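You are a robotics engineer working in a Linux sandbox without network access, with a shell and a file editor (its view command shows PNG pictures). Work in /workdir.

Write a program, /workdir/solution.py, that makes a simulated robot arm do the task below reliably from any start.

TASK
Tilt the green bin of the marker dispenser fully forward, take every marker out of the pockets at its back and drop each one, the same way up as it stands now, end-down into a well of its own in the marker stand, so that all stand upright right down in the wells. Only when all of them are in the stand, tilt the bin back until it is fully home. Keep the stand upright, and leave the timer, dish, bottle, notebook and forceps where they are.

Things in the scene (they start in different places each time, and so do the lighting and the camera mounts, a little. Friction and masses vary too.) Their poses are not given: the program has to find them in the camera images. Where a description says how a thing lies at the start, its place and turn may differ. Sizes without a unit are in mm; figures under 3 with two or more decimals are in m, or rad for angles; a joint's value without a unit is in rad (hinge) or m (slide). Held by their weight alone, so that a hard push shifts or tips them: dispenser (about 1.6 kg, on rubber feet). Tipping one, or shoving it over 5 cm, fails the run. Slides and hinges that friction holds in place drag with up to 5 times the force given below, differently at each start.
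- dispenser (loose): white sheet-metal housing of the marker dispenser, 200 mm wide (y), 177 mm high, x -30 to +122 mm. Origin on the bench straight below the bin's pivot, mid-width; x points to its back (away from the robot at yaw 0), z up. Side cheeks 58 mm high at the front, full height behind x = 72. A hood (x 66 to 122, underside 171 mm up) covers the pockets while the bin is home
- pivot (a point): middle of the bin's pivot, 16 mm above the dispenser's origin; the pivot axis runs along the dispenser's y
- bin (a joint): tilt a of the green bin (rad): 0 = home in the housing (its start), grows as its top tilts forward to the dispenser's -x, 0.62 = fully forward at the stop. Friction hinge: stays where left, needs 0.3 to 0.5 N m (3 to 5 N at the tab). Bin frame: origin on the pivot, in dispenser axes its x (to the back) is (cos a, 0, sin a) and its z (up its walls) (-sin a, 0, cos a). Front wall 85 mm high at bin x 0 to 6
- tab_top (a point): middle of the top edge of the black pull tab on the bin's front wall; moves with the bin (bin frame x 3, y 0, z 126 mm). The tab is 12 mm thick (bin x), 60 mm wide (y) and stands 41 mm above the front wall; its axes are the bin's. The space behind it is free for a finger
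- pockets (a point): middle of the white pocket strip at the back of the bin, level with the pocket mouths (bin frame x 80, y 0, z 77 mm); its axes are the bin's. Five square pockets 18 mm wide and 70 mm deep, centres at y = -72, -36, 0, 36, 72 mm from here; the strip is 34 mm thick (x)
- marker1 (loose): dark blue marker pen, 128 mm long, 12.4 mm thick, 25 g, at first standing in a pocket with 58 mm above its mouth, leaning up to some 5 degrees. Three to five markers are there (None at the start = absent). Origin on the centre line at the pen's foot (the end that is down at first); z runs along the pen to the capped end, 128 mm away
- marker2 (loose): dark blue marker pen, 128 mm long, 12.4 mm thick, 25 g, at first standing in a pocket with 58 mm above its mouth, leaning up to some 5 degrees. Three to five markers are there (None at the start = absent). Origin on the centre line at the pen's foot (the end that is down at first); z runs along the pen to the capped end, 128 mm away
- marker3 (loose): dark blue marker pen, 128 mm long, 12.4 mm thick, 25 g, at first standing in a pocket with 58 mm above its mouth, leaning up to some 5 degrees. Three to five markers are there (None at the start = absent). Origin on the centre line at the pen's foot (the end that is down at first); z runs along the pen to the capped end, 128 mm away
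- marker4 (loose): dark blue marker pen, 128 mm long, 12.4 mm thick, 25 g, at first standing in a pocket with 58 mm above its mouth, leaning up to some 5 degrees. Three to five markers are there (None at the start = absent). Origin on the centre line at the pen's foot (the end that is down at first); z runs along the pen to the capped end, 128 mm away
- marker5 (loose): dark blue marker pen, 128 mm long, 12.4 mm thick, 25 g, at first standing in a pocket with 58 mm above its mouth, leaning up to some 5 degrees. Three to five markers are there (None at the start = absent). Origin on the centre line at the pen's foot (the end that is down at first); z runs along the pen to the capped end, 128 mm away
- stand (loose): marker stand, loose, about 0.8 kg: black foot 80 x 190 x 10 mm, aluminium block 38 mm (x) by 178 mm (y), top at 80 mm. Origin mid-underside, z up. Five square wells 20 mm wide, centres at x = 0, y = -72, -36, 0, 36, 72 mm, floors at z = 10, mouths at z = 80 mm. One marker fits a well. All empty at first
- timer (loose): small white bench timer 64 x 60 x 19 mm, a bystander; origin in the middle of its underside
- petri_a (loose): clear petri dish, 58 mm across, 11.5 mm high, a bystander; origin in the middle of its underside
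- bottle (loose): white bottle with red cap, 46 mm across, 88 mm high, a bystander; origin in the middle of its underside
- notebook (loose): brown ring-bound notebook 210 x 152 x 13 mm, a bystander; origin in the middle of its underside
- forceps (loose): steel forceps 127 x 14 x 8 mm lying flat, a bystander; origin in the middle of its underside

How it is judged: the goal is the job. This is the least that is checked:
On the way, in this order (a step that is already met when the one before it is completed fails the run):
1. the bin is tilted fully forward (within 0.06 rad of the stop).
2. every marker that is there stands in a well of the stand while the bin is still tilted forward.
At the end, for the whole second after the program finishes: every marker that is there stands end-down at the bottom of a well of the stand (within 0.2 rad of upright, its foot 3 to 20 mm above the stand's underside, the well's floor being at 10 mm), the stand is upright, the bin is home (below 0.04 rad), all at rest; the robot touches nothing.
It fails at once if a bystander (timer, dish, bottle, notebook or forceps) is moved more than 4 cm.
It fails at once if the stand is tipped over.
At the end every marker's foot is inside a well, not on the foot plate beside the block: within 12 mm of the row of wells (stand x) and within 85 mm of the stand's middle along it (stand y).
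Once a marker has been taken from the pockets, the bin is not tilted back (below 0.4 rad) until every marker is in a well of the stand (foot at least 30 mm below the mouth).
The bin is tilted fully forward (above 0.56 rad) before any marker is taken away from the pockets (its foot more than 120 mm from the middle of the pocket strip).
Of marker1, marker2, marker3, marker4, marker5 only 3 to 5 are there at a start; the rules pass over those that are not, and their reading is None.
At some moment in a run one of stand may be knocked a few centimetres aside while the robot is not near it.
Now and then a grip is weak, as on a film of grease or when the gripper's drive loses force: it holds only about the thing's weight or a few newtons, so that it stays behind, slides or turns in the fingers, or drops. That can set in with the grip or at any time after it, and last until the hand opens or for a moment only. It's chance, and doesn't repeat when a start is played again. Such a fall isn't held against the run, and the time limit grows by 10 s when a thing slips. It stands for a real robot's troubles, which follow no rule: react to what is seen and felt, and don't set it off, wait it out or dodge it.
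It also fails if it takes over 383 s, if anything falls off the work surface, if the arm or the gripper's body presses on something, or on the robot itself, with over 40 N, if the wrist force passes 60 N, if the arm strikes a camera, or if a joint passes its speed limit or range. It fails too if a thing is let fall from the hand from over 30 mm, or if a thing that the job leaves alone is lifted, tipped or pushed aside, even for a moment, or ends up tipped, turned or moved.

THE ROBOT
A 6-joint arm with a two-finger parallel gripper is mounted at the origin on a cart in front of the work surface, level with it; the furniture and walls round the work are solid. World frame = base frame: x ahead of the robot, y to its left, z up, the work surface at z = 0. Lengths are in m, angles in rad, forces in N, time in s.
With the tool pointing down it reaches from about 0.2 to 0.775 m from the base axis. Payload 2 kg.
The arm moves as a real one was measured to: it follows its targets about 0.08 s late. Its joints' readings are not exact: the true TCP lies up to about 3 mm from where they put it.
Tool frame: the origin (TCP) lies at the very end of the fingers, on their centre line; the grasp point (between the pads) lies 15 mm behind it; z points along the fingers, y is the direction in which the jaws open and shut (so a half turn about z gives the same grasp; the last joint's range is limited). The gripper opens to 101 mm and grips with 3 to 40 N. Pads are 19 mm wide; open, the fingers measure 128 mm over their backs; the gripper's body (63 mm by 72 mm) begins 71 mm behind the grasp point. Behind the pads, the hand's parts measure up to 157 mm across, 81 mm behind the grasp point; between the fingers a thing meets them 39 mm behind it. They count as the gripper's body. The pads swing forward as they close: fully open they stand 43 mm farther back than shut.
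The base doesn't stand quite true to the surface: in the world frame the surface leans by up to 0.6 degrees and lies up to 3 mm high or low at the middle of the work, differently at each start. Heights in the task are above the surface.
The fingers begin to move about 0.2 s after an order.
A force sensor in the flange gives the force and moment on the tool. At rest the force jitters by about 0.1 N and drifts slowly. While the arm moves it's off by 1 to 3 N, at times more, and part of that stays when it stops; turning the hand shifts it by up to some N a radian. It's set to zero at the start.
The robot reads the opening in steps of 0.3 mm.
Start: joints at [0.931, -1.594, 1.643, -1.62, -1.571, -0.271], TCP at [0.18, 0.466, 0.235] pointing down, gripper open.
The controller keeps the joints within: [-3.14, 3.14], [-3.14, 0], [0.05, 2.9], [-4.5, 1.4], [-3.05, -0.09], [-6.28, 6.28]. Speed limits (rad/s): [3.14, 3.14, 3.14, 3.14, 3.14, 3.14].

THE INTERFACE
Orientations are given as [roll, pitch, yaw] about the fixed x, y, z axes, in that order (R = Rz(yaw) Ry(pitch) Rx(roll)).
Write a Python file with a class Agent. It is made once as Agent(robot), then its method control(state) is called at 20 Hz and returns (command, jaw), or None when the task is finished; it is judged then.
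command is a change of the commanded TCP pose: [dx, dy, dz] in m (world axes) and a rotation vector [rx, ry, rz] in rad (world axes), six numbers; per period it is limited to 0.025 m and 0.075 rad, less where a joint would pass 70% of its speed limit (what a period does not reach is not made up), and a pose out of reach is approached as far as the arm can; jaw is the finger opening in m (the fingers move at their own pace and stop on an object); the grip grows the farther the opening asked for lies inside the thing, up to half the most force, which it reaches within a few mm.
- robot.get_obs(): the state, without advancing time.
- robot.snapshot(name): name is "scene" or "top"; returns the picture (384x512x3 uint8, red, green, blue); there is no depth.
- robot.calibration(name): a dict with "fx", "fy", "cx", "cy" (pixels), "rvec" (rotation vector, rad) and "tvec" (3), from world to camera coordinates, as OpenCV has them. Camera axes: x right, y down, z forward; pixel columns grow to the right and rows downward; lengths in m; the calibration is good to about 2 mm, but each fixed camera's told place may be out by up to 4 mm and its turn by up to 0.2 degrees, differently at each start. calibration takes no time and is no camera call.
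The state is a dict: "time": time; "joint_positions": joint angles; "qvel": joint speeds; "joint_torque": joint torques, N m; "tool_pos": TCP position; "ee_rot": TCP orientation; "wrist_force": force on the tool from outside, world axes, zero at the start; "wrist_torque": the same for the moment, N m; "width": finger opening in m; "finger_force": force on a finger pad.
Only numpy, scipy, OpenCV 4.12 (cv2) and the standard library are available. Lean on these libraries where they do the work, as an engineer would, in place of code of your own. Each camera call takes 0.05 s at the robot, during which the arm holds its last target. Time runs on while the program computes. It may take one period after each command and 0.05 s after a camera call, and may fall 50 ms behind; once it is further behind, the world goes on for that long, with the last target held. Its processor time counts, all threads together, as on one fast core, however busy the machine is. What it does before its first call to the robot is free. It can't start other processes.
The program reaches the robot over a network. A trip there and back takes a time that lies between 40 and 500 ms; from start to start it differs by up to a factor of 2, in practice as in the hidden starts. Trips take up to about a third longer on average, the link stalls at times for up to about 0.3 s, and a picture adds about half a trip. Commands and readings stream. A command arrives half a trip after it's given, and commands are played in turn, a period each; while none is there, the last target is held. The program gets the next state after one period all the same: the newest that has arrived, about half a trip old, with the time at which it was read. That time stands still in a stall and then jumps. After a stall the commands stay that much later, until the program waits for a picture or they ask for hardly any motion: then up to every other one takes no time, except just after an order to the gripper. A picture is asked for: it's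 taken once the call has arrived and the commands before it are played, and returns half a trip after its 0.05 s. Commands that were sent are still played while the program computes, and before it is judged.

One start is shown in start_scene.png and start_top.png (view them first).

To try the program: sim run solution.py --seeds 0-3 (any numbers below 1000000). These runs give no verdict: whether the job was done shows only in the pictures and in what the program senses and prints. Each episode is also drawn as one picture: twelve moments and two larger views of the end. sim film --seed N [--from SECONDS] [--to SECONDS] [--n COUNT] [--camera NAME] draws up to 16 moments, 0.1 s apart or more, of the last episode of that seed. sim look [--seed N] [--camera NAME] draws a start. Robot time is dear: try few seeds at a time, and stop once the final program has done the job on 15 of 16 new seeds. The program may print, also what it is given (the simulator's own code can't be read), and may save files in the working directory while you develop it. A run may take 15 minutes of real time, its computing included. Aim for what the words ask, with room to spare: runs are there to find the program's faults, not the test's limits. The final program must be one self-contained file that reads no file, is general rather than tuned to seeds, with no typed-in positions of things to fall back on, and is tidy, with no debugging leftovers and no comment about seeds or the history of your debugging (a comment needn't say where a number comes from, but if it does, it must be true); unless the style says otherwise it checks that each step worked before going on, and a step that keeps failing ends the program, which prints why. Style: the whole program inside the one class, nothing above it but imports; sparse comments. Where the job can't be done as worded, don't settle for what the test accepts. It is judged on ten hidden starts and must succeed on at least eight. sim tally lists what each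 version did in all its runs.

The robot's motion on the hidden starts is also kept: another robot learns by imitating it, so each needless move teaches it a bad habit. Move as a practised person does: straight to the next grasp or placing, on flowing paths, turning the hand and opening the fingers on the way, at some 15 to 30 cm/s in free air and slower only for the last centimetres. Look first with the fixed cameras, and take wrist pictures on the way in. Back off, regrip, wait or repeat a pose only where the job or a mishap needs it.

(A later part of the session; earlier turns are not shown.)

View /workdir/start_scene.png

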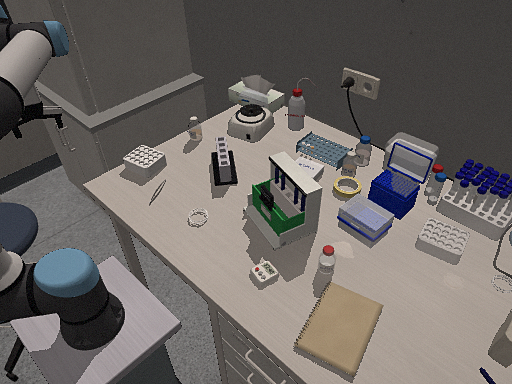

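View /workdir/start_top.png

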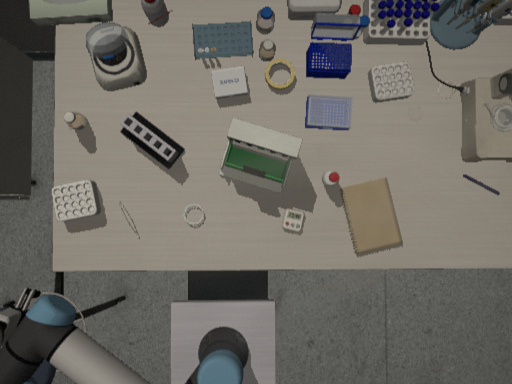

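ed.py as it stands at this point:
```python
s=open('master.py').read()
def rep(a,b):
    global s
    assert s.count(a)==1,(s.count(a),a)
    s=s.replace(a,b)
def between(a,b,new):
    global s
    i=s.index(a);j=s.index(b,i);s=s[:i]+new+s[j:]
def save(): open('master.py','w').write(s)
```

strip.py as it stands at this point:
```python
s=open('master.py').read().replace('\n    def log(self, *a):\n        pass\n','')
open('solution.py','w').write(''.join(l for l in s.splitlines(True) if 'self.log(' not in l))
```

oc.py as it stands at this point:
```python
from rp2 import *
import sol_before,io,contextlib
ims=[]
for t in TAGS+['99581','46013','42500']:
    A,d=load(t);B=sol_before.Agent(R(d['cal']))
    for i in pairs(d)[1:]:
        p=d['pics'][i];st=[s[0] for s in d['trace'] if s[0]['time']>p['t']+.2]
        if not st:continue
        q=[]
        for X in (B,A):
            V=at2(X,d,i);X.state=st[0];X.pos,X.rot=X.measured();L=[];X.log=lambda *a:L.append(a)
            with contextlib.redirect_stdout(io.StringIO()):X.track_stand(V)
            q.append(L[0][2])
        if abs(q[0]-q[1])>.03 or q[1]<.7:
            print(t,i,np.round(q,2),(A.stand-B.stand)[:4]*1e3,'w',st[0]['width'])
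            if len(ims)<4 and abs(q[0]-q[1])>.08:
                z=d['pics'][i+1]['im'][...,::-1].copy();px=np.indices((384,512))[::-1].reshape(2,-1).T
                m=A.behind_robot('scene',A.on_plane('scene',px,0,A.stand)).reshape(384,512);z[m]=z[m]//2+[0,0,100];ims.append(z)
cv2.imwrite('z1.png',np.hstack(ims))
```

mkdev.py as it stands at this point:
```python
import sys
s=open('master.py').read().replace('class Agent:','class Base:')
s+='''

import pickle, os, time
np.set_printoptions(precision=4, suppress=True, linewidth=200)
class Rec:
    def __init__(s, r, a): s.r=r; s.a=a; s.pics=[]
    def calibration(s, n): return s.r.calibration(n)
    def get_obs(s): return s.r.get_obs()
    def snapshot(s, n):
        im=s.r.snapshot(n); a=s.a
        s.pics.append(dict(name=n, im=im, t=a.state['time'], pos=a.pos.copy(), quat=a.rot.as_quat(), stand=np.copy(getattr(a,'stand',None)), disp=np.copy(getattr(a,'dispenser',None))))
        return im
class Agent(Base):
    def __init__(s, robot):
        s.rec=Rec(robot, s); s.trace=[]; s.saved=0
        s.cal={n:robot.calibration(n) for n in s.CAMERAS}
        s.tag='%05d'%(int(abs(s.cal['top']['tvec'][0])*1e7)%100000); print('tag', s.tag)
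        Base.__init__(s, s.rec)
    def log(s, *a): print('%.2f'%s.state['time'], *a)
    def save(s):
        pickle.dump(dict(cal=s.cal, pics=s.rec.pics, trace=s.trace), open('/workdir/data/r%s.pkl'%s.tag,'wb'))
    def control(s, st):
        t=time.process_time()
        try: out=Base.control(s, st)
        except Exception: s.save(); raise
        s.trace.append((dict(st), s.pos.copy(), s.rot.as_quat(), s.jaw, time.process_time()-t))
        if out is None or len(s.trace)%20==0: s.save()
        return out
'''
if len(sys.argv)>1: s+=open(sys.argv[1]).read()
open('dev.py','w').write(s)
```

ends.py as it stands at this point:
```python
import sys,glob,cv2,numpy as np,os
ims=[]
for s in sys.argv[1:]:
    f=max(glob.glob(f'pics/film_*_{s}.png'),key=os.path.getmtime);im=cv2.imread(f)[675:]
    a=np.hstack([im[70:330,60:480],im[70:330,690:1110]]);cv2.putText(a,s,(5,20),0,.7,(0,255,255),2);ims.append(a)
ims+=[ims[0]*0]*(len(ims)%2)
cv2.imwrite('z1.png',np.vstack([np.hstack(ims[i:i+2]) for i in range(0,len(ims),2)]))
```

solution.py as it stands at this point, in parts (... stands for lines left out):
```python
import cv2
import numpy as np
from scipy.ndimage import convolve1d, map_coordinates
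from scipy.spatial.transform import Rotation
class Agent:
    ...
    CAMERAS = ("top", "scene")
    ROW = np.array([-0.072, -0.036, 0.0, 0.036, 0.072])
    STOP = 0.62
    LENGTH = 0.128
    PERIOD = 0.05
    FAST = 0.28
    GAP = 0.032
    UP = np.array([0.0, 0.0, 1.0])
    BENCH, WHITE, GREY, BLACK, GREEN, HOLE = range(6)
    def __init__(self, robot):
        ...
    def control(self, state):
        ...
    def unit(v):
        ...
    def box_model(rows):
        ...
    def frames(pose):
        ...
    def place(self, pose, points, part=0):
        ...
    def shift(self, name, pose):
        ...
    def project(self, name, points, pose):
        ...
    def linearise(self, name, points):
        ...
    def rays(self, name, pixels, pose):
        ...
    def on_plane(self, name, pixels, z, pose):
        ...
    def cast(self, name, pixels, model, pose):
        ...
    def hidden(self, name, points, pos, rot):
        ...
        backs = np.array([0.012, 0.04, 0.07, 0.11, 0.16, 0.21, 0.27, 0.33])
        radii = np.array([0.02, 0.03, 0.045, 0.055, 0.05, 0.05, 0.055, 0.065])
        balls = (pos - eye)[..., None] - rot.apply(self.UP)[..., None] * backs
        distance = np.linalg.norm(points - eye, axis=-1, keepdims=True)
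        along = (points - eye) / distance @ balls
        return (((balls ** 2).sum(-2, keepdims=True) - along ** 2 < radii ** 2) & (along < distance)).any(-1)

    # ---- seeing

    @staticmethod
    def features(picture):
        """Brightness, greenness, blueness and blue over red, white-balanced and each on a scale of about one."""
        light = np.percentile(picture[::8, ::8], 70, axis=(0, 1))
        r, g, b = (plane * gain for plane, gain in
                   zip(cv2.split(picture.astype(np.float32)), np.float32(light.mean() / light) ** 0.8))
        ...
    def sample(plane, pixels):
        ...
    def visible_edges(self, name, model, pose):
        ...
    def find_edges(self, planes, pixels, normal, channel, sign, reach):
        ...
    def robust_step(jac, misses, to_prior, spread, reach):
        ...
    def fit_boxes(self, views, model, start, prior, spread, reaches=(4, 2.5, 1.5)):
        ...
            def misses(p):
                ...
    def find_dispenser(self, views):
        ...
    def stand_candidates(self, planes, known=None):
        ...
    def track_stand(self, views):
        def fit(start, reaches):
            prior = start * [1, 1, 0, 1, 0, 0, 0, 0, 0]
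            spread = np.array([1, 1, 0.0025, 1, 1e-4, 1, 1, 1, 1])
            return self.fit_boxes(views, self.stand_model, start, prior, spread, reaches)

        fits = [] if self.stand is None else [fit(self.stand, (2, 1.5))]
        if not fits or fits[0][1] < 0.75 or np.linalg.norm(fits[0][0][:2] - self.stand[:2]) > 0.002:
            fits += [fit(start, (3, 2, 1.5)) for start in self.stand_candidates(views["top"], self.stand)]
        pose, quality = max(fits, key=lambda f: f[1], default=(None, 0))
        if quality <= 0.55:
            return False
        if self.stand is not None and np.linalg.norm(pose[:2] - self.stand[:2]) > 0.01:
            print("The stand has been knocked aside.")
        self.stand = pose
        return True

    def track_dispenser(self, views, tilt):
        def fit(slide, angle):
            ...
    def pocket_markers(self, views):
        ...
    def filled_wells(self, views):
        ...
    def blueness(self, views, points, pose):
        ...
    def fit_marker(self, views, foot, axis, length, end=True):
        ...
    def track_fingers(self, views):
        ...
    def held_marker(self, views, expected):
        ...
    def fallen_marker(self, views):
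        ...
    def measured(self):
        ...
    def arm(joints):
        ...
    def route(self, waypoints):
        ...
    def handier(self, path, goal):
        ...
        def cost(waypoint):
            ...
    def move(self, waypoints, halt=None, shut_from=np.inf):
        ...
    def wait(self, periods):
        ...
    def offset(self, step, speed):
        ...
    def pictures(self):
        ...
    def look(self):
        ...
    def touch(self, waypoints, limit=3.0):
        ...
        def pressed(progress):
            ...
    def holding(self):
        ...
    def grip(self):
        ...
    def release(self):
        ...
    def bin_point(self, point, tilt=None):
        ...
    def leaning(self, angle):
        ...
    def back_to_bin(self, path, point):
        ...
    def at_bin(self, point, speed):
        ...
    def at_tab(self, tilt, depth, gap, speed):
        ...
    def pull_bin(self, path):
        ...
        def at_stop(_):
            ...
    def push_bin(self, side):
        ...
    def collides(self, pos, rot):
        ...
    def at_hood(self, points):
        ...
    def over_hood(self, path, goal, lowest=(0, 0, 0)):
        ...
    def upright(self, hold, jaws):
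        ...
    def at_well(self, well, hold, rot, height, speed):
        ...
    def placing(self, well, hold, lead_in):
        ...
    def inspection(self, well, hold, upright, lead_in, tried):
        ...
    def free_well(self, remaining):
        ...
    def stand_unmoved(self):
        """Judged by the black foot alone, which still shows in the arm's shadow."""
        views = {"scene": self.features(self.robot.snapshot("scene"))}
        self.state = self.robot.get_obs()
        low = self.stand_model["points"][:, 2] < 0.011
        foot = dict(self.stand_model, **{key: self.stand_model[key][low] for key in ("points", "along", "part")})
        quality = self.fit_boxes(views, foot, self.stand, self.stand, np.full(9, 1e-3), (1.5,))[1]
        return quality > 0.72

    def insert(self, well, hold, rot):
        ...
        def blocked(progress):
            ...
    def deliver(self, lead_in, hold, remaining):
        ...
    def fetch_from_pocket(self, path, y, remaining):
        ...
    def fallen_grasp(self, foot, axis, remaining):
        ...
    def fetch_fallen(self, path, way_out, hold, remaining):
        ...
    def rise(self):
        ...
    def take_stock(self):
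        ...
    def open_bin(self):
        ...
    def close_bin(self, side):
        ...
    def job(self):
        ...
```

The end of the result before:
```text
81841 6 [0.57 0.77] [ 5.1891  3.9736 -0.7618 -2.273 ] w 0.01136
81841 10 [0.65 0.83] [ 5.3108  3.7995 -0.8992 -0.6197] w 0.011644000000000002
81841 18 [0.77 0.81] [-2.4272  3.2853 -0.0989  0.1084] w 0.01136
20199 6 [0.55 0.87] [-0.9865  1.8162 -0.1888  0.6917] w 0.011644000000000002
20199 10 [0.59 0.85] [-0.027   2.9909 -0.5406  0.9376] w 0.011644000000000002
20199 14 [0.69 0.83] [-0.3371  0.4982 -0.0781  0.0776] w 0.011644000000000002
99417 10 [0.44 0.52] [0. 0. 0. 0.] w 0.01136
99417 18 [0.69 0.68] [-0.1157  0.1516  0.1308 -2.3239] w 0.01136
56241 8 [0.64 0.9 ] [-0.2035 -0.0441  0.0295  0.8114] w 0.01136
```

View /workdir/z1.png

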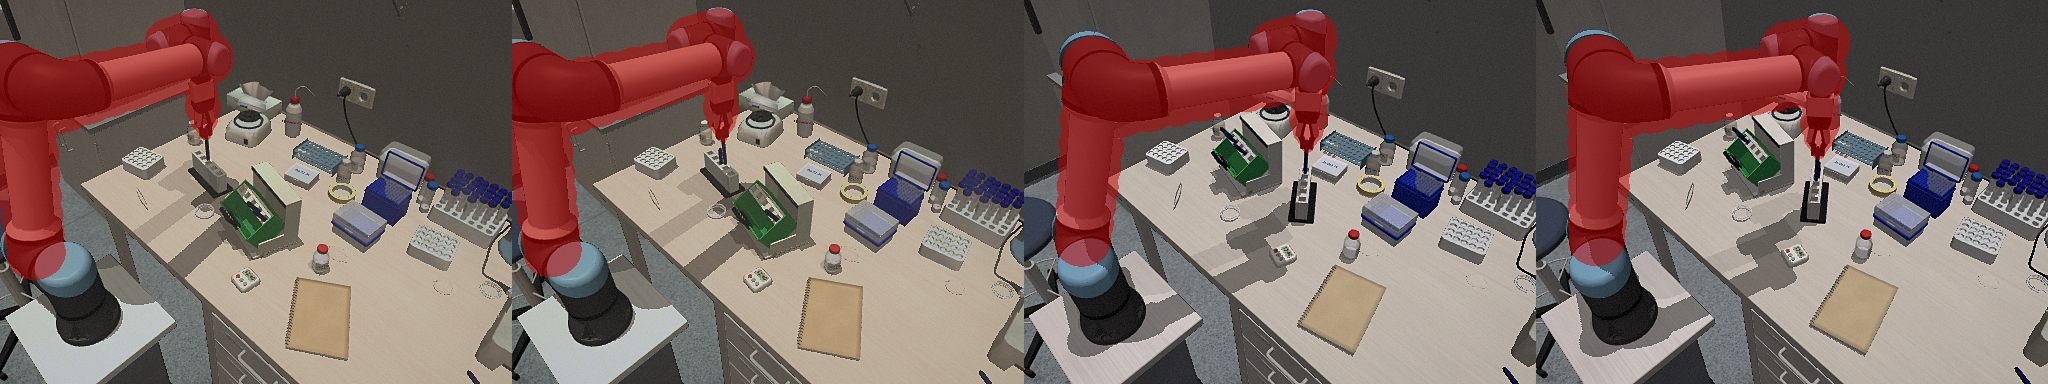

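```bash
cd /workdir && for s in 206 203 208 200 229 221; do p=$(sim look --seed $s --camera scene | awk '{print $2}'); cp $p sc$s.png; done; python3 -c "
import cv2,numpy as np
I=[cv2.resize(cv2.imread(f'sc{s}.png')[70:260,130:380],None,fx=2,fy=2) for s in (206,203,208,200,229,221)]
cv2.imwrite('z1.png',np.vstack([np.hstack(I[:3]),np.hstack(I[3:])]))"
```

View /workdir/z1.png

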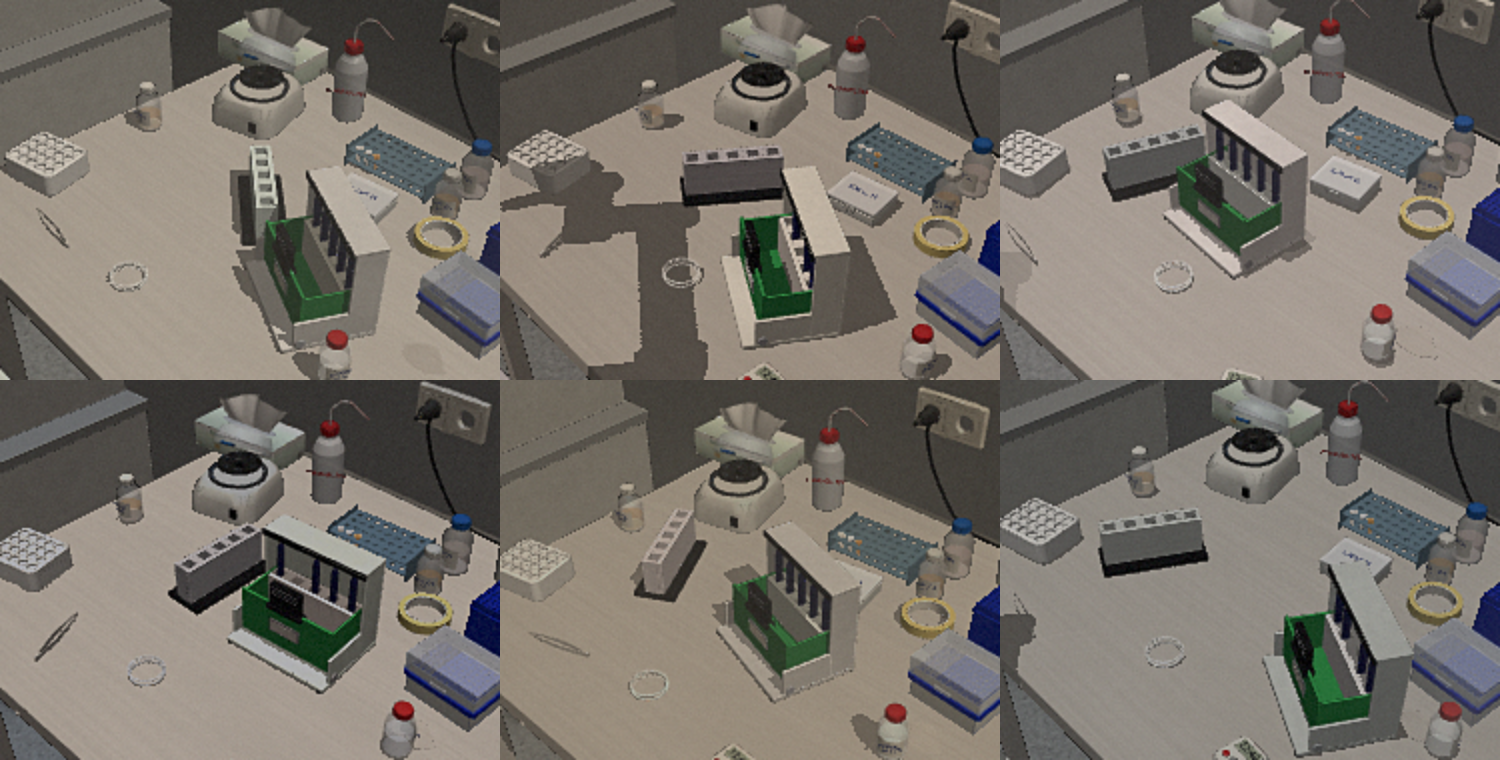

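```bash
cd /workdir && cat > e.py <<'E'
from ed import *
rep('''    # ---- seeing
''','''    def behind_dispenser(self, name, points):
        flat = points.reshape(-1, 3)
        reach = self.cast(name, self.project(name, flat, self.dispenser), self.dispenser_model, self.dispenser)[0]
        return (reach < np.linalg.norm(flat - self.cameras[name]["pos"], axis=1)).reshape(points.shape[:-1])

    # ---- seeing
''')
rep('''        keep = keep[~self.behind_robot(name, world[keep])]
''','''        keep = keep[~self.behind_robot(name, world[keep])]
        if model is not self.dispenser_model:
            keep = keep[~self.behind_dispenser(name, world[keep])]
''')
rep('''            cost += 3 * self.behind_hand(name, shafts, places, rots).mean(1)
''','''            cost += 3 * (self.behind_hand(name, shafts, places, rots) | self.behind_dispenser(name, shafts)).mean(1)
''')
save()
E
python3 e.py; python3 strip.py; python3 -m pyflakes solution.py; awk 'length>120' solution.py; python3 oc.py; python3 dry.py 6 9; python3 mkdev.py; sim run dev.py --seeds 206 > l1.txt;  sim run dev.py --seeds 208 >> l1.txt; sim run dev.py --seeds 239 >> l1.txt; grep -v " occ " l1.txt | cut -c1-150
```

```text
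81841 6 [0.57 0.77] [ 5.1891  3.9736 -0.7618 -2.273 ] w 0.01136
81841 10 [0.65 0.83] [ 5.3108  3.7995 -0.8992 -0.6197] w 0.011644000000000002
81841 18 [0.77 0.81] [-2.4272  3.2853 -0.0989  0.1084] w 0.01136
20199 6 [0.55 0.87] [-0.9865  1.8162 -0.1888  0.6917] w 0.011644000000000002
20199 10 [0.59 0.85] [-0.027   2.9909 -0.5406  0.9376] w 0.011644000000000002
20199 14 [0.69 0.83] [-0.3371  0.4982 -0.0781  0.0776] w 0.011644000000000002
99417 10 [0.44 0.52] [0. 0. 0. 0.] w 0.01136
99417 18 [0.69 0.68] [-0.1157  0.1516  0.1308 -2.3239] w 0.01136
56241 8 [0.64 0.9 ] [-0.2035 -0.0441  0.0295  0.8114] w 0.01136
The marker has slipped in the fingers.
Done: 5 markers in the stand, bin at 0.000 rad.
6 [ 0.53 -0.07 -0.49] [0.67 0.11 2.43] t42 looks9 wr0.26 err0.000 v1.9 j3 2.64 j6 -1.6 -0.3 
The marker has slipped in the fingers.
The marker has slipped in the fingers.
Done: 5 markers in the stand, bin at 0.000 rad.
7 [ 0.54 -0.14  0.18] [0.57 0.19 1.49] t47 looks9 wr0.28 err0.000 v1.5 j3 2.53 j6 -3.3 -0.3 
The marker has slipped in the fingers.
The marker has slipped in the fingers.
Done: 5 markers in the stand, bin at 0.000 rad.
8 [ 0.58  0.06 -0.16] [0.64 0.24 1.13] t48 looks10 wr0.31 err0.000 v1.8 j3 2.56 j6 -5.8 -0.3 
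seed 206: ran (55.72 s, 0.26 s of it while the program computed)
  peaks (forces smoothed over 0.04 s; joint_speed as a share of its limit): {'wrist_N': 28.69, 'joint_speed': 0.57}
  printed:
    tag 46870
    0.00 stand [ 0.6773  0.0886 -0.0016  2.4425  0.      0.0457 -0.3033  0.1141  0.0375] 0.9232365145228216 3
    0.00 start [ 0.5367 -0.0959 -0.0049 -0.4806  0.      0.5379 -0.4338  0.2791 -0.2867] 0.7978021978021979
    5.62 pull [0.  0.  0.  0.  0.  6.9 9.  8.  6.8 6.7 6.1 5.5 5.3 5.3 5.2] 0.001251563088205868
    7.38 disp [ 0.5351 -0.0951 -0.0049 -0.4806  0.6231  0.5361 -0.422   0.2887 -0.2956] 0.8076109936575053
    7.38 {0: np.float64(-0.07265518120637174), 1: np.float64(-0.03666004034080857), 2: np.float64(-0.00048080138906122556), 3: np.float64(0.0354389810
    8.82 grip 0.011644000000000002 [-2.2382  1.6392  5.6193]
    11.60 stand [ 0.6775  0.0888 -0.0016  2.4429  0.      0.1083 -0.231   0.1128  0.0598] 0.9379084967320261 1
    11.60 bias [-0.0012  0.0014 -0.0011] 28
    11.60 held [-0.0023  0.0006  0.0914] [ 0.0143 -0.0164 -0.9998] 0.8 0.11100000000000007 0.51666415
    13.60 insert False 0.04956885913106589 [ 0.  -0.3  0.5 -0.5  0.8 -0.1 -0.5  0.4 -0.3  0.2  0.5  0.3  0.1]
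    13.93 unmoved 0.7272727272727273
    17.16 grip 0.011644000000000002 [-4.8651  2.3893  4.5455]
    19.76 stand [ 0.6772  0.0887 -0.0013  2.4431  0.      0.022  -0.3591  0.1486  0.1206] 0.905742145178765 1
    19.76 bias [-0.0017 -0.0001 -0.0012] 44
    19.76 held [ 0.     -0.0002  0.0934] [ 0.0164 -0.0017 -0.9999] 0.9285714285714286 0.10900000000000007 0.57080424
    21.72 insert False 0.05078654384712952 [ 0.  -0.1  0.7  0.5 -0.4 -0.8  0.6  0.8  0.7  0.4  0.7  0.4  1.2]
    22.07 unmoved 0.7272727272727273
    25.22 grip 0.01136 [-3.5751  2.8748  4.3148]
    27.90 stand [ 0.6771  0.0888 -0.0011  2.4436  0.      0.0461 -0.3995  0.1964  0.1945] 0.8928571428571429 1
    27.90 bias [-0.0019 -0.0001 -0.0005] 45
    27.90 held [-0.0009 -0.0006  0.0941] [ 0.025  -0.0118 -0.9996] 0.9 0.10900000000000007 0.5847476
    29.91 insert False 0.05019542868875726 [0.  2.4 1.8 0.9 1.5 0.6 0.8 1.5 1.6 1.3 1.7 0.6 1.6]
    30.27 unmoved 0.7761194029850746
    33.42 grip 0.01136 [-3.2963  2.1819  3.3758]
    36.05 stand [ 0.6772  0.0889 -0.001   2.4433  0.      0.0416 -0.3934  0.2036  0.2344] 0.8614718614718615 1
    36.05 bias [-0.0015  0.0003 -0.0005] 44
    36.05 held [ 0.0001 -0.0009  0.094 ] [ 0.0052 -0.0009 -1.    ] 0.9285714285714286 0.11000000000000007 0.5952629
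    37.98 insert False 0.05073131173450694 [0.  0.6 0.6 0.1 0.4 0.  0.8 0.4 0.3 0.5 0.3 1.  0.9 0.2]
    38.36 unmoved 0.8059701492537313
    41.45 grip 0.01136 [-3.3532  2.4162  3.9672]
    44.29 stand [ 0.6773  0.089  -0.001   2.4427  0.      0.0278 -0.3985  0.2368  0.2974] 0.8488120950323974 1
    44.29 bias [-0.001   0.0007 -0.0003] 45
    44.29 held [ 0.0005 -0.0011  0.0951] [ 0.0117 -0.0012 -0.9999] 0.9285714285714286 0.11000000000000007 0.5972016
    46.28 insert False 0.05068005331810266 [ 0.   0.4 -0.8  0.5 -0.8 -0.1 -0.4  0.1 -0.6 -0.3  0.2 -0.8  0.3]
    46.65 unmoved 0.8064516129032258
    49.08 disp [ 0.5353 -0.0953 -0.0049 -0.4795  0.6265  0.5295 -0.4058  0.3057 -0.305 ] 0.8297213622291022
    49.08 stand [ 0.6773  0.089  -0.001   2.4421  0.     -0.0017 -0.3916  0.2325  0.3081] 0.8306364617044228 1
    49.08 stock [0, 1, 2, 3, 4] {}
    50.58 touch -0.0029419232229860727
    52.73 push -0.03667938849007668 [6.4 8.8 8.3 8.6 8.8 8.6 7.9 7.9 7.9 7.5 7.5 7.5 7.5 7.6 8. ]
    54.27 disp [ 0.5376 -0.0956 -0.0049 -0.4888  0.0066  0.5293 -0.4172  0.2993 -0.2926] 0.8204845814977973
    Done: 5 markers in the stand, bin at 0.007 rad.
seed 206 drawn, picture: /workdir/pics/film_39_206.png
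1 run
seed 208: ran (59.87 s, 1.09 s of it while the program computed)
  peaks (forces smoothed over 0.04 s; joint_speed as a share of its limit): {'wrist_N': 29.08, 'joint_speed': 0.53}
  printed:
    tag 82156
    0.00 stand [ 0.6183  0.254   0.0005  1.1605  0.      0.0247  0.5888  0.2721 -1.0429] 0.8828229027962716 3
    0.00 start [ 0.5676  0.0591  0.     -0.1229  0.     -0.8852  0.5294  0.1122 -1.322 ] 0.922360248447205
    5.10 pull [0.  0.  0.  0.  0.  4.9 6.  5.2 4.5 4.  3.4 3.2 3.2 3.1 3.1] -0.0011150590996492843
    6.67 disp [ 0.5666  0.0591  0.     -0.1238  0.6293 -0.8868  0.5408  0.1199 -1.3342] 0.9244532803180915
    6.67 {0: np.float64(-0.07250280042907851), 1: np.float64(-0.03649307549396497), 2: np.float64(-0.0005731272177342179), 3: np.float64(0.03545341171
    8.03 grip 0.01136 [-1.1846  0.1295  2.413 ]
    10.92 stand [ 0.6185  0.2547  0.0011  1.1568  0.      0.1019  0.5678  0.2685 -1.0436] 0.4649910233393178 4
    The marker or the stand is not seen well; looking from elsewhere.
    12.31 stand [ 0.6183  0.2539  0.0007  1.1562  0.     -0.0549  0.5623  0.3136 -1.0223] 0.6666666666666666 4
    12.31 bias [0.0012 0.0013 0.0003] 38
    12.31 held [0.0019 0.0016 0.0969] [-0.001  -0.0192 -0.9998] 0.9571428571428572 0.11400000000000007 0.6220722
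    14.35 insert False 0.055118570465343686 [ 0.   1.4  0.6 -0.5 -0.6 -0.2 -0.5  0.1 -0.4  0.2  0.5  0.  -0.4]
    14.61 unmoved 1.0
    17.81 grip 0.01136 [-1.0821 -0.2091  2.9409]
    20.58 stand [ 0.6182  0.2538  0.0007  1.1566  0.     -0.0726  0.6099  0.3405 -1.0463] 0.638235294117647 4
    20.58 bias [0.0011 0.0015 0.0007] 39
    20.58 held [0.0029 0.0012 0.097 ] [-0.0049 -0.0184 -0.9998] 0.9571428571428572 0.11400000000000007 0.63313836
    22.55 insert False 0.05737933267712811 [ 0.   1.1 -0.5 -1.4 -2.  -0.9 -0.7 -0.6 -0.3 -0.5 -0.8 -1.  -0.2 -1.9]
    22.82 unmoved 1.0
    26.03 grip 0.01136 [-1.2154  0.643   2.9657]
    28.93 stand [ 0.6181  0.2537  0.0005  1.1602  0.     -0.0593  0.541   0.3233 -1.0286] 0.7294751009421265 4
    28.93 bias [0.0011 0.0014 0.0007] 36
    28.93 held [0.0031 0.0009 0.0965] [-0.0109 -0.0259 -0.9996] 0.9714285714285714 0.11400000000000007 0.630408
    31.09 insert False 0.051550739649324606 [ 0.   0.2 -1.3 -0.8 -1.6 -1.1 -0.2 -0.6 -0.2  0.2 -1.  -0.  -0.1 -0.6]
    31.43 unmoved 1.0
    34.63 grip 0.01136 [-1.152   0.3075  2.9661]
    37.39 stand [ 0.6183  0.2538  0.0006  1.1594  0.     -0.0228  0.5582  0.2854 -1.0178] 0.8492597577388964 1
    37.39 bias [0.0009 0.0004 0.002 ] 35
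    37.39 held [ 0.0031 -0.0017  0.095 ] [-0.0105  0.005  -0.9999] 0.9571428571428572 0.11500000000000007 0.62583625
    39.29 insert False 0.056122601463821406 [ 0.  -0.8 -1.4 -1.4 -1.9 -1.8 -1.1 -1.4 -0.7 -1.6 -1.2 -1.4 -2.4]
    39.54 unmoved 1.0
    42.99 grip 0.01136 [-1.3707  0.0869  3.4423]
    45.72 stand [ 0.6184  0.2538  0.0006  1.1604  0.     -0.0171  0.6277  0.299  -0.9939] 0.8438761776581427 1
    45.72 bias [0.001  0.0002 0.0021] 36
    45.72 held [ 0.0025 -0.0003  0.0942] [-0.0101 -0.0008 -0.9999] 0.9571428571428572 0.11400000000000007 0.6232681
    46.86 insert True -0.004297049713738885 [ 0.   1.3  0.8  0.  -1.3 -0.1]
    The marker did not go into its well; lifting it again.
    48.64 stand [ 0.5687  0.2669  0.0002  1.1671  0.     -0.0136  0.5946  0.2057 -1.1016] 0.7294871794871794 4
    The stand has been knocked aside.
    48.64 bias [0.0008 0.0006 0.0012] 40
    48.64 held [0.0198 0.0018 0.0896] [-0.1736 -0.0138 -0.9847] 0.9285714285714286 0.10900000000000007 0.5426122
    The marker has slipped in the fingers.
    50.66 insert False 0.05275178208037622 [ 0.  -1.9 -1.6 -1.5 -2.1 -2.4 -2.8 -1.8 -2.  -2.6 -2.7 -2.2 -2.8]
    50.96 unmoved 0.9710144927536232
    53.76 disp [ 0.5665  0.059   0.     -0.124   0.6244 -0.8873  0.5512  0.1257 -1.3475] 0.9398642095053347
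    53.76 stand [ 0.5688  0.2673  0.0002  1.1656  0.      0.1287  0.592   0.1741 -1.0574] 0.8487972508591065 1
    53.76 stock [0, 1, 2, 3, 4] {}
    55.16 touch -0.00344860883390516
    57.11 push -0.05109138793536716 [2.4 2.3 2.9 2.7 1.9 3.  3.2 3.1 2.7 2.4 3.1 2.2 2.4 5.7]
    58.45 disp [ 0.5677  0.059   0.     -0.126   0.0088 -0.8902  0.5469  0.123  -1.3423] 0.9603854389721628
    Done: 5 markers in the stand, bin at 0.009 rad.
seed 208 drawn, picture: /workdir/pics/film_40_208.png
1 run
seed 239: ran (41.43 s, 0.23 s of it while the program computed)
  peaks (forces smoothed over 0.04 s; joint_speed as a share of its limit): {'wrist_N': 24.48, 'joint_speed': 0.55}
  printed:
    tag 92501
    0.00 stand [ 0.6051  0.238  -0.0021 -0.0063  0.      0.6318 -0.0885 -0.3948  0.6244] 0.8836477987421384 3
    0.00 start [ 0.4486 -0.1446 -0.0041 -0.1233  0.      1.6075  0.4267  0.1349  0.0781] 0.8764519535374868
    5.54 pull [0.  0.  0.  0.  0.  0.  7.2 6.4 5.6 5.  4.5 3.9 3.9 3.9 3.9] -0.0011809477706201735
    7.13 disp [ 0.447  -0.1442 -0.0041 -0.1239  0.6299  1.6175  0.4371  0.1337  0.066 ] 0.8384458077709611
    7.13 {1: np.float64(-0.03614123036715837), 2: np.float64(-1.1486532023255687e-06), 3: np.float64(0.036297167174495965)}
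    8.43 grip 0.011644000000000002 [-4.8354 -0.1466  3.5115]
    11.71 stand [ 0.6051  0.238  -0.002  -0.0064  0.      0.6176 -0.0981 -0.4064  0.6191] 0.8805031446540881 1
    11.71 bias [ 0.002  -0.0004 -0.0007] 46
    11.71 held [-0.0025 -0.0014  0.0911] [ 0.0092  0.017  -0.9998] 0.9285714285714286 0.10900000000000007 0.622043
    13.76 insert False 0.05663548995821728 [ 0.   1.4  2.4  1.9 -0.1  0.6  1.2  1.2  1.4  1.9  1.5  2.   1.3  0.6]
    14.02 unmoved 0.9560439560439561
    17.71 grip 0.01136 [-3.7925 -0.0001  2.7142]
    20.68 stand [ 0.6048  0.2378 -0.0018 -0.0072  0.      0.5497 -0.1714 -0.3546  0.5852] 0.8532494758909853 1
    20.68 bias [ 0.0025 -0.002  -0.0012] 41
    20.68 held [-0.0022 -0.0008  0.0885] [ 0.0228  0.0114 -0.9997] 0.8428571428571429 0.10900000000000007 0.58713365
    22.79 insert False 0.055295989527786 [ 0.   2.   1.4  1.3  0.2 -0.2  0.4  1.7  1.   1.6  1.3  0.5  0.5]
    23.08 unmoved 0.9560439560439561
    26.83 grip 0.01136 [-3.4897 -0.2812  3.0382]
    29.70 stand [ 0.605   0.2379 -0.0019 -0.0068  0.      0.5791 -0.1335 -0.393   0.5979] 0.8665955176093917 1
    29.70 bias [ 0.0023 -0.0021 -0.0011] 47
    29.70 held [-0.0049 -0.0005  0.0877] [ 0.081   0.0178 -0.9966] 0.9142857142857143 0.10700000000000007 0.5811647
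    31.70 insert False 0.051119411930774 [ 0.   1.4  0.8 -0.4 -0.1 -0.1  1.1  0.9  0.7  1.   1.5  0.8  0.2 -0.2]
    32.06 unmoved 0.9560439560439561
    35.08 disp [ 0.4468 -0.1441 -0.0041 -0.124   0.6273  1.6233  0.4527  0.1396  0.052 ] 0.8602576808721506
    35.08 stand [ 0.6049  0.2378 -0.0017 -0.0056  0.      0.5607 -0.1419 -0.4164  0.6219] 0.8367346938775511 1
    35.08 stock [0, 1, 2] {}
    36.52 touch -0.003826142121987172
    38.58 push -0.04990738901874736 [6.3 5.9 6.  6.3 6.8 6.5 5.  5.5 5.3 4.8 5.1 5.7 5.2 5.1]
    40.04 disp [ 0.45   -0.1441 -0.0041 -0.1337  0.0142  1.6251  0.4462  0.1369  0.0631] 0.8613756613756614
    Done: 3 markers in the stand, bin at 0.014 rad.
seed 239 drawn, picture: /workdir/pics/film_41_239.png
1 run
```

```bash
cd /workdir && cat > e.py <<'E'
from ed import *
rep("return quality > 0.72","return quality > 0.65")
rep('''        if quality <= 0.55:
            return False
        if self.stand is not None and np.linalg.norm(pose[:2] - self.stand[:2]) > 0.01:
''','''        moved = 0 if self.stand is None or pose is None else np.linalg.norm(pose[:2] - self.stand[:2])
        if quality < 0.55:
            # A fit weakened by shadow may confirm the known pose, but not replace it.
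            return self.stand is not None and quality > 0.38 and moved < 0.002
        if moved > 0.01:
''')
save()
E
python3 e.py; python3 strip.py; python3 -m pyflakes solution.py; sim run solution.py --seeds 24-27; python3 ends.py 24 25 26 27
```

View /workdir/z1.png

```text
seed 24: ran (50.53 s, 0.2 s of it while the program computed)
  peaks (forces smoothed over 0.04 s; joint_speed as a share of its limit): {'wrist_N': 27.04, 'joint_speed': 0.57}
  printed:
    Done: 4 markers in the stand, bin at 0.016 rad.
seed 25: ran (37.7 s, 0.17 s of it while the program computed)
  peaks (forces smoothed over 0.04 s; joint_speed as a share of its limit): {'wrist_N': 18.18, 'joint_speed': 0.57}
  printed:
    Done: 3 markers in the stand, bin at 0.005 rad.
seed 26: ran (46.97 s, 0.39 s of it while the program computed)
  peaks (forces smoothed over 0.04 s; joint_speed as a share of its limit): {'wrist_N': 26.39, 'joint_speed': 0.57}
  printed:
    The stand has been knocked aside.
    Done: 4 markers in the stand, bin at 0.004 rad.
seed 27: ran (37.82 s, 0.19 s of it while the program computed)
  peaks (forces smoothed over 0.04 s; joint_speed as a share of its limit): {'wrist_N': 27.2, 'joint_speed': 0.56}
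  printed:
    Done: 3 markers in the stand, bin at 0.012 rad.
seed 24 drawn, picture: /workdir/pics/film_45_24.png
seed 25 drawn, picture: /workdir/pics/film_45_25.png
seed 26 drawn, picture: /workdir/pics/film_45_26.png
seed 27 drawn, picture: /workdir/pics/film_45_27.png
4 run
```

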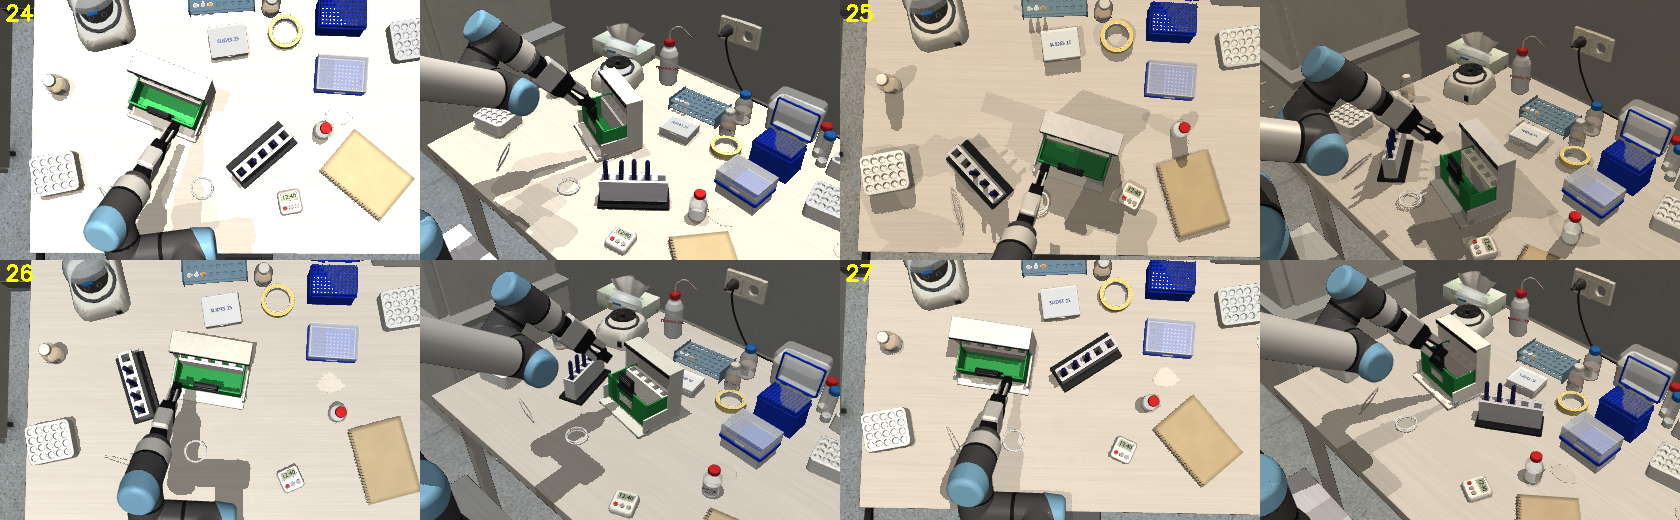

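```bash
cd /workdir && sim run solution.py --seeds 28-31; python3 ends.py 28 29 30 31
```

View /workdir/z1.png

```text
seed 28: ran (60.01 s, 0.45 s of it while the program computed)
  peaks (forces smoothed over 0.04 s; joint_speed as a share of its limit): {'wrist_N': 25.3, 'joint_speed': 0.58}
  printed:
    The stand has been knocked aside.
    Done: 5 markers in the stand, bin at 0.012 rad.
seed 29: ran (51.74 s, 0.17 s of it while the program computed)
  peaks (forces smoothed over 0.04 s; joint_speed as a share of its limit): {'wrist_N': 25.4, 'joint_speed': 0.4}
  printed:
    The marker did not stay in the fingers.
    The marker has slipped in the fingers.
    Done: 4 markers in the stand, bin at 0.011 rad.
seed 30: ran (38.89 s, 0.12 s of it while the program computed)
  peaks (forces smoothed over 0.04 s; joint_speed as a share of its limit): {'wrist_N': 24.77, 'joint_speed': 0.57}
  printed:
    Done: 3 markers in the stand, bin at 0.006 rad.
seed 31: ran (59.33 s, 0.38 s of it while the program computed)
  peaks (forces smoothed over 0.04 s; joint_speed as a share of its limit): {'wrist_N': 31.44, 'joint_speed': 0.5}
  printed:
    The stand has been knocked aside.
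    Done: 5 markers in the stand, bin at 0.014 rad.
seed 28 drawn, picture: /workdir/pics/film_49_28.png
seed 29 drawn, picture: /workdir/pics/film_49_29.png
seed 30 drawn, picture: /workdir/pics/film_49_30.png
seed 31 drawn, picture: /workdir/pics/film_49_31.png
4 run
```

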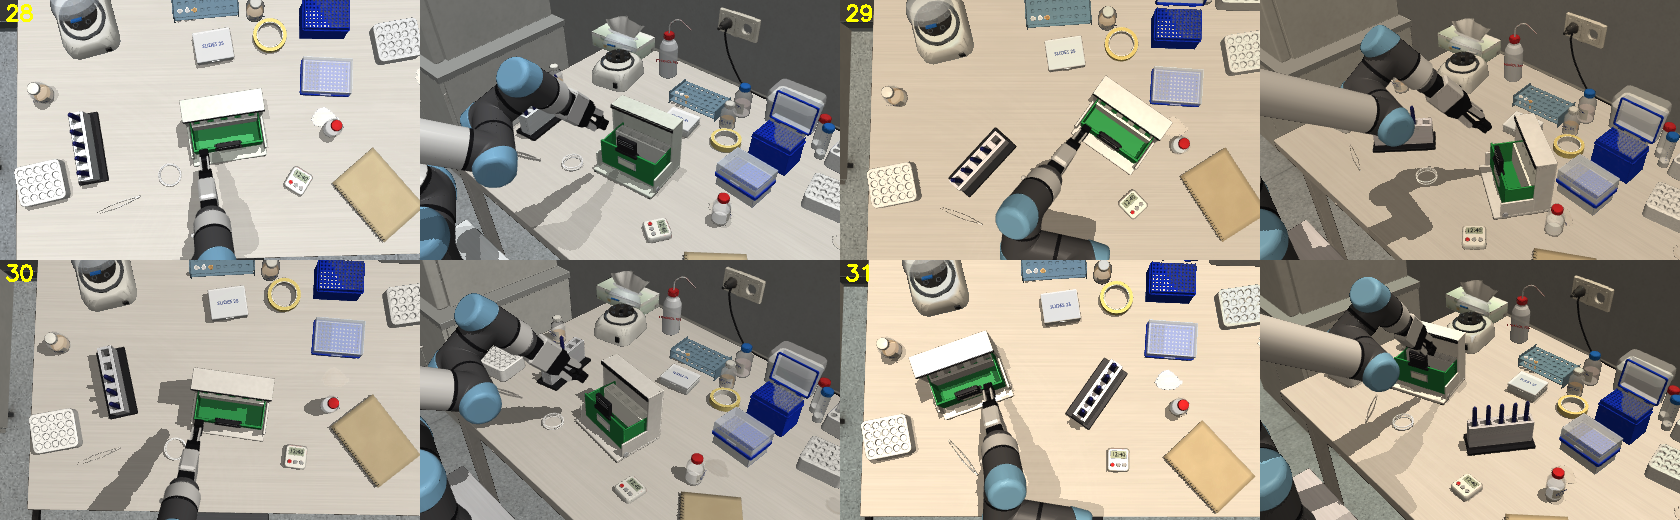

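```bash
cd /workdir && sim run solution.py --seeds 32-35; python3 ends.py 32 33 34 35
```

View /workdir/z1.png

```text
seed 32: ran (45.98 s, 0.38 s of it while the program computed)
  peaks (forces smoothed over 0.04 s; joint_speed as a share of its limit): {'wrist_N': 27.94, 'joint_speed': 0.48}
  printed:
    The marker did not stay in the fingers.
    The stand has been knocked aside.
    The marker has slipped in the fingers.
    The marker did not go into its well; lifting it again.
    The marker has slipped in the fingers.
    Done: 3 markers in the stand, bin at 0.023 rad.
seed 33: ran (53.53 s, 0.34 s of it while the program computed)
  peaks (forces smoothed over 0.04 s; joint_speed as a share of its limit): {'wrist_N': 21.02, 'joint_speed': 0.57}
  printed:
    The stand has been knocked aside.
    Done: 5 markers in the stand, bin at 0.019 rad.
seed 34: ran (42.33 s, 0.18 s of it while the program computed)
  peaks (forces smoothed over 0.04 s; joint_speed as a share of its limit): {'wrist_N': 29.49, 'joint_speed': 0.39}
  printed:
    Done: 3 markers in the stand, bin at 0.005 rad.
seed 35: ran (62.43 s, 0.18 s of it while the program computed)
  peaks (forces smoothed over 0.04 s; joint_speed as a share of its limit): {'wrist_N': 25.91, 'joint_speed': 0.57}
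  printed:
    The marker did not stay in the fingers.
    Done: 5 markers in the stand, bin at 0.013 rad.
seed 32 drawn, picture: /workdir/pics/film_53_32.png
seed 33 drawn, picture: /workdir/pics/film_53_33.png
seed 34 drawn, picture: /workdir/pics/film_53_34.png
seed 35 drawn, picture: /workdir/pics/film_53_35.png
4 run
```

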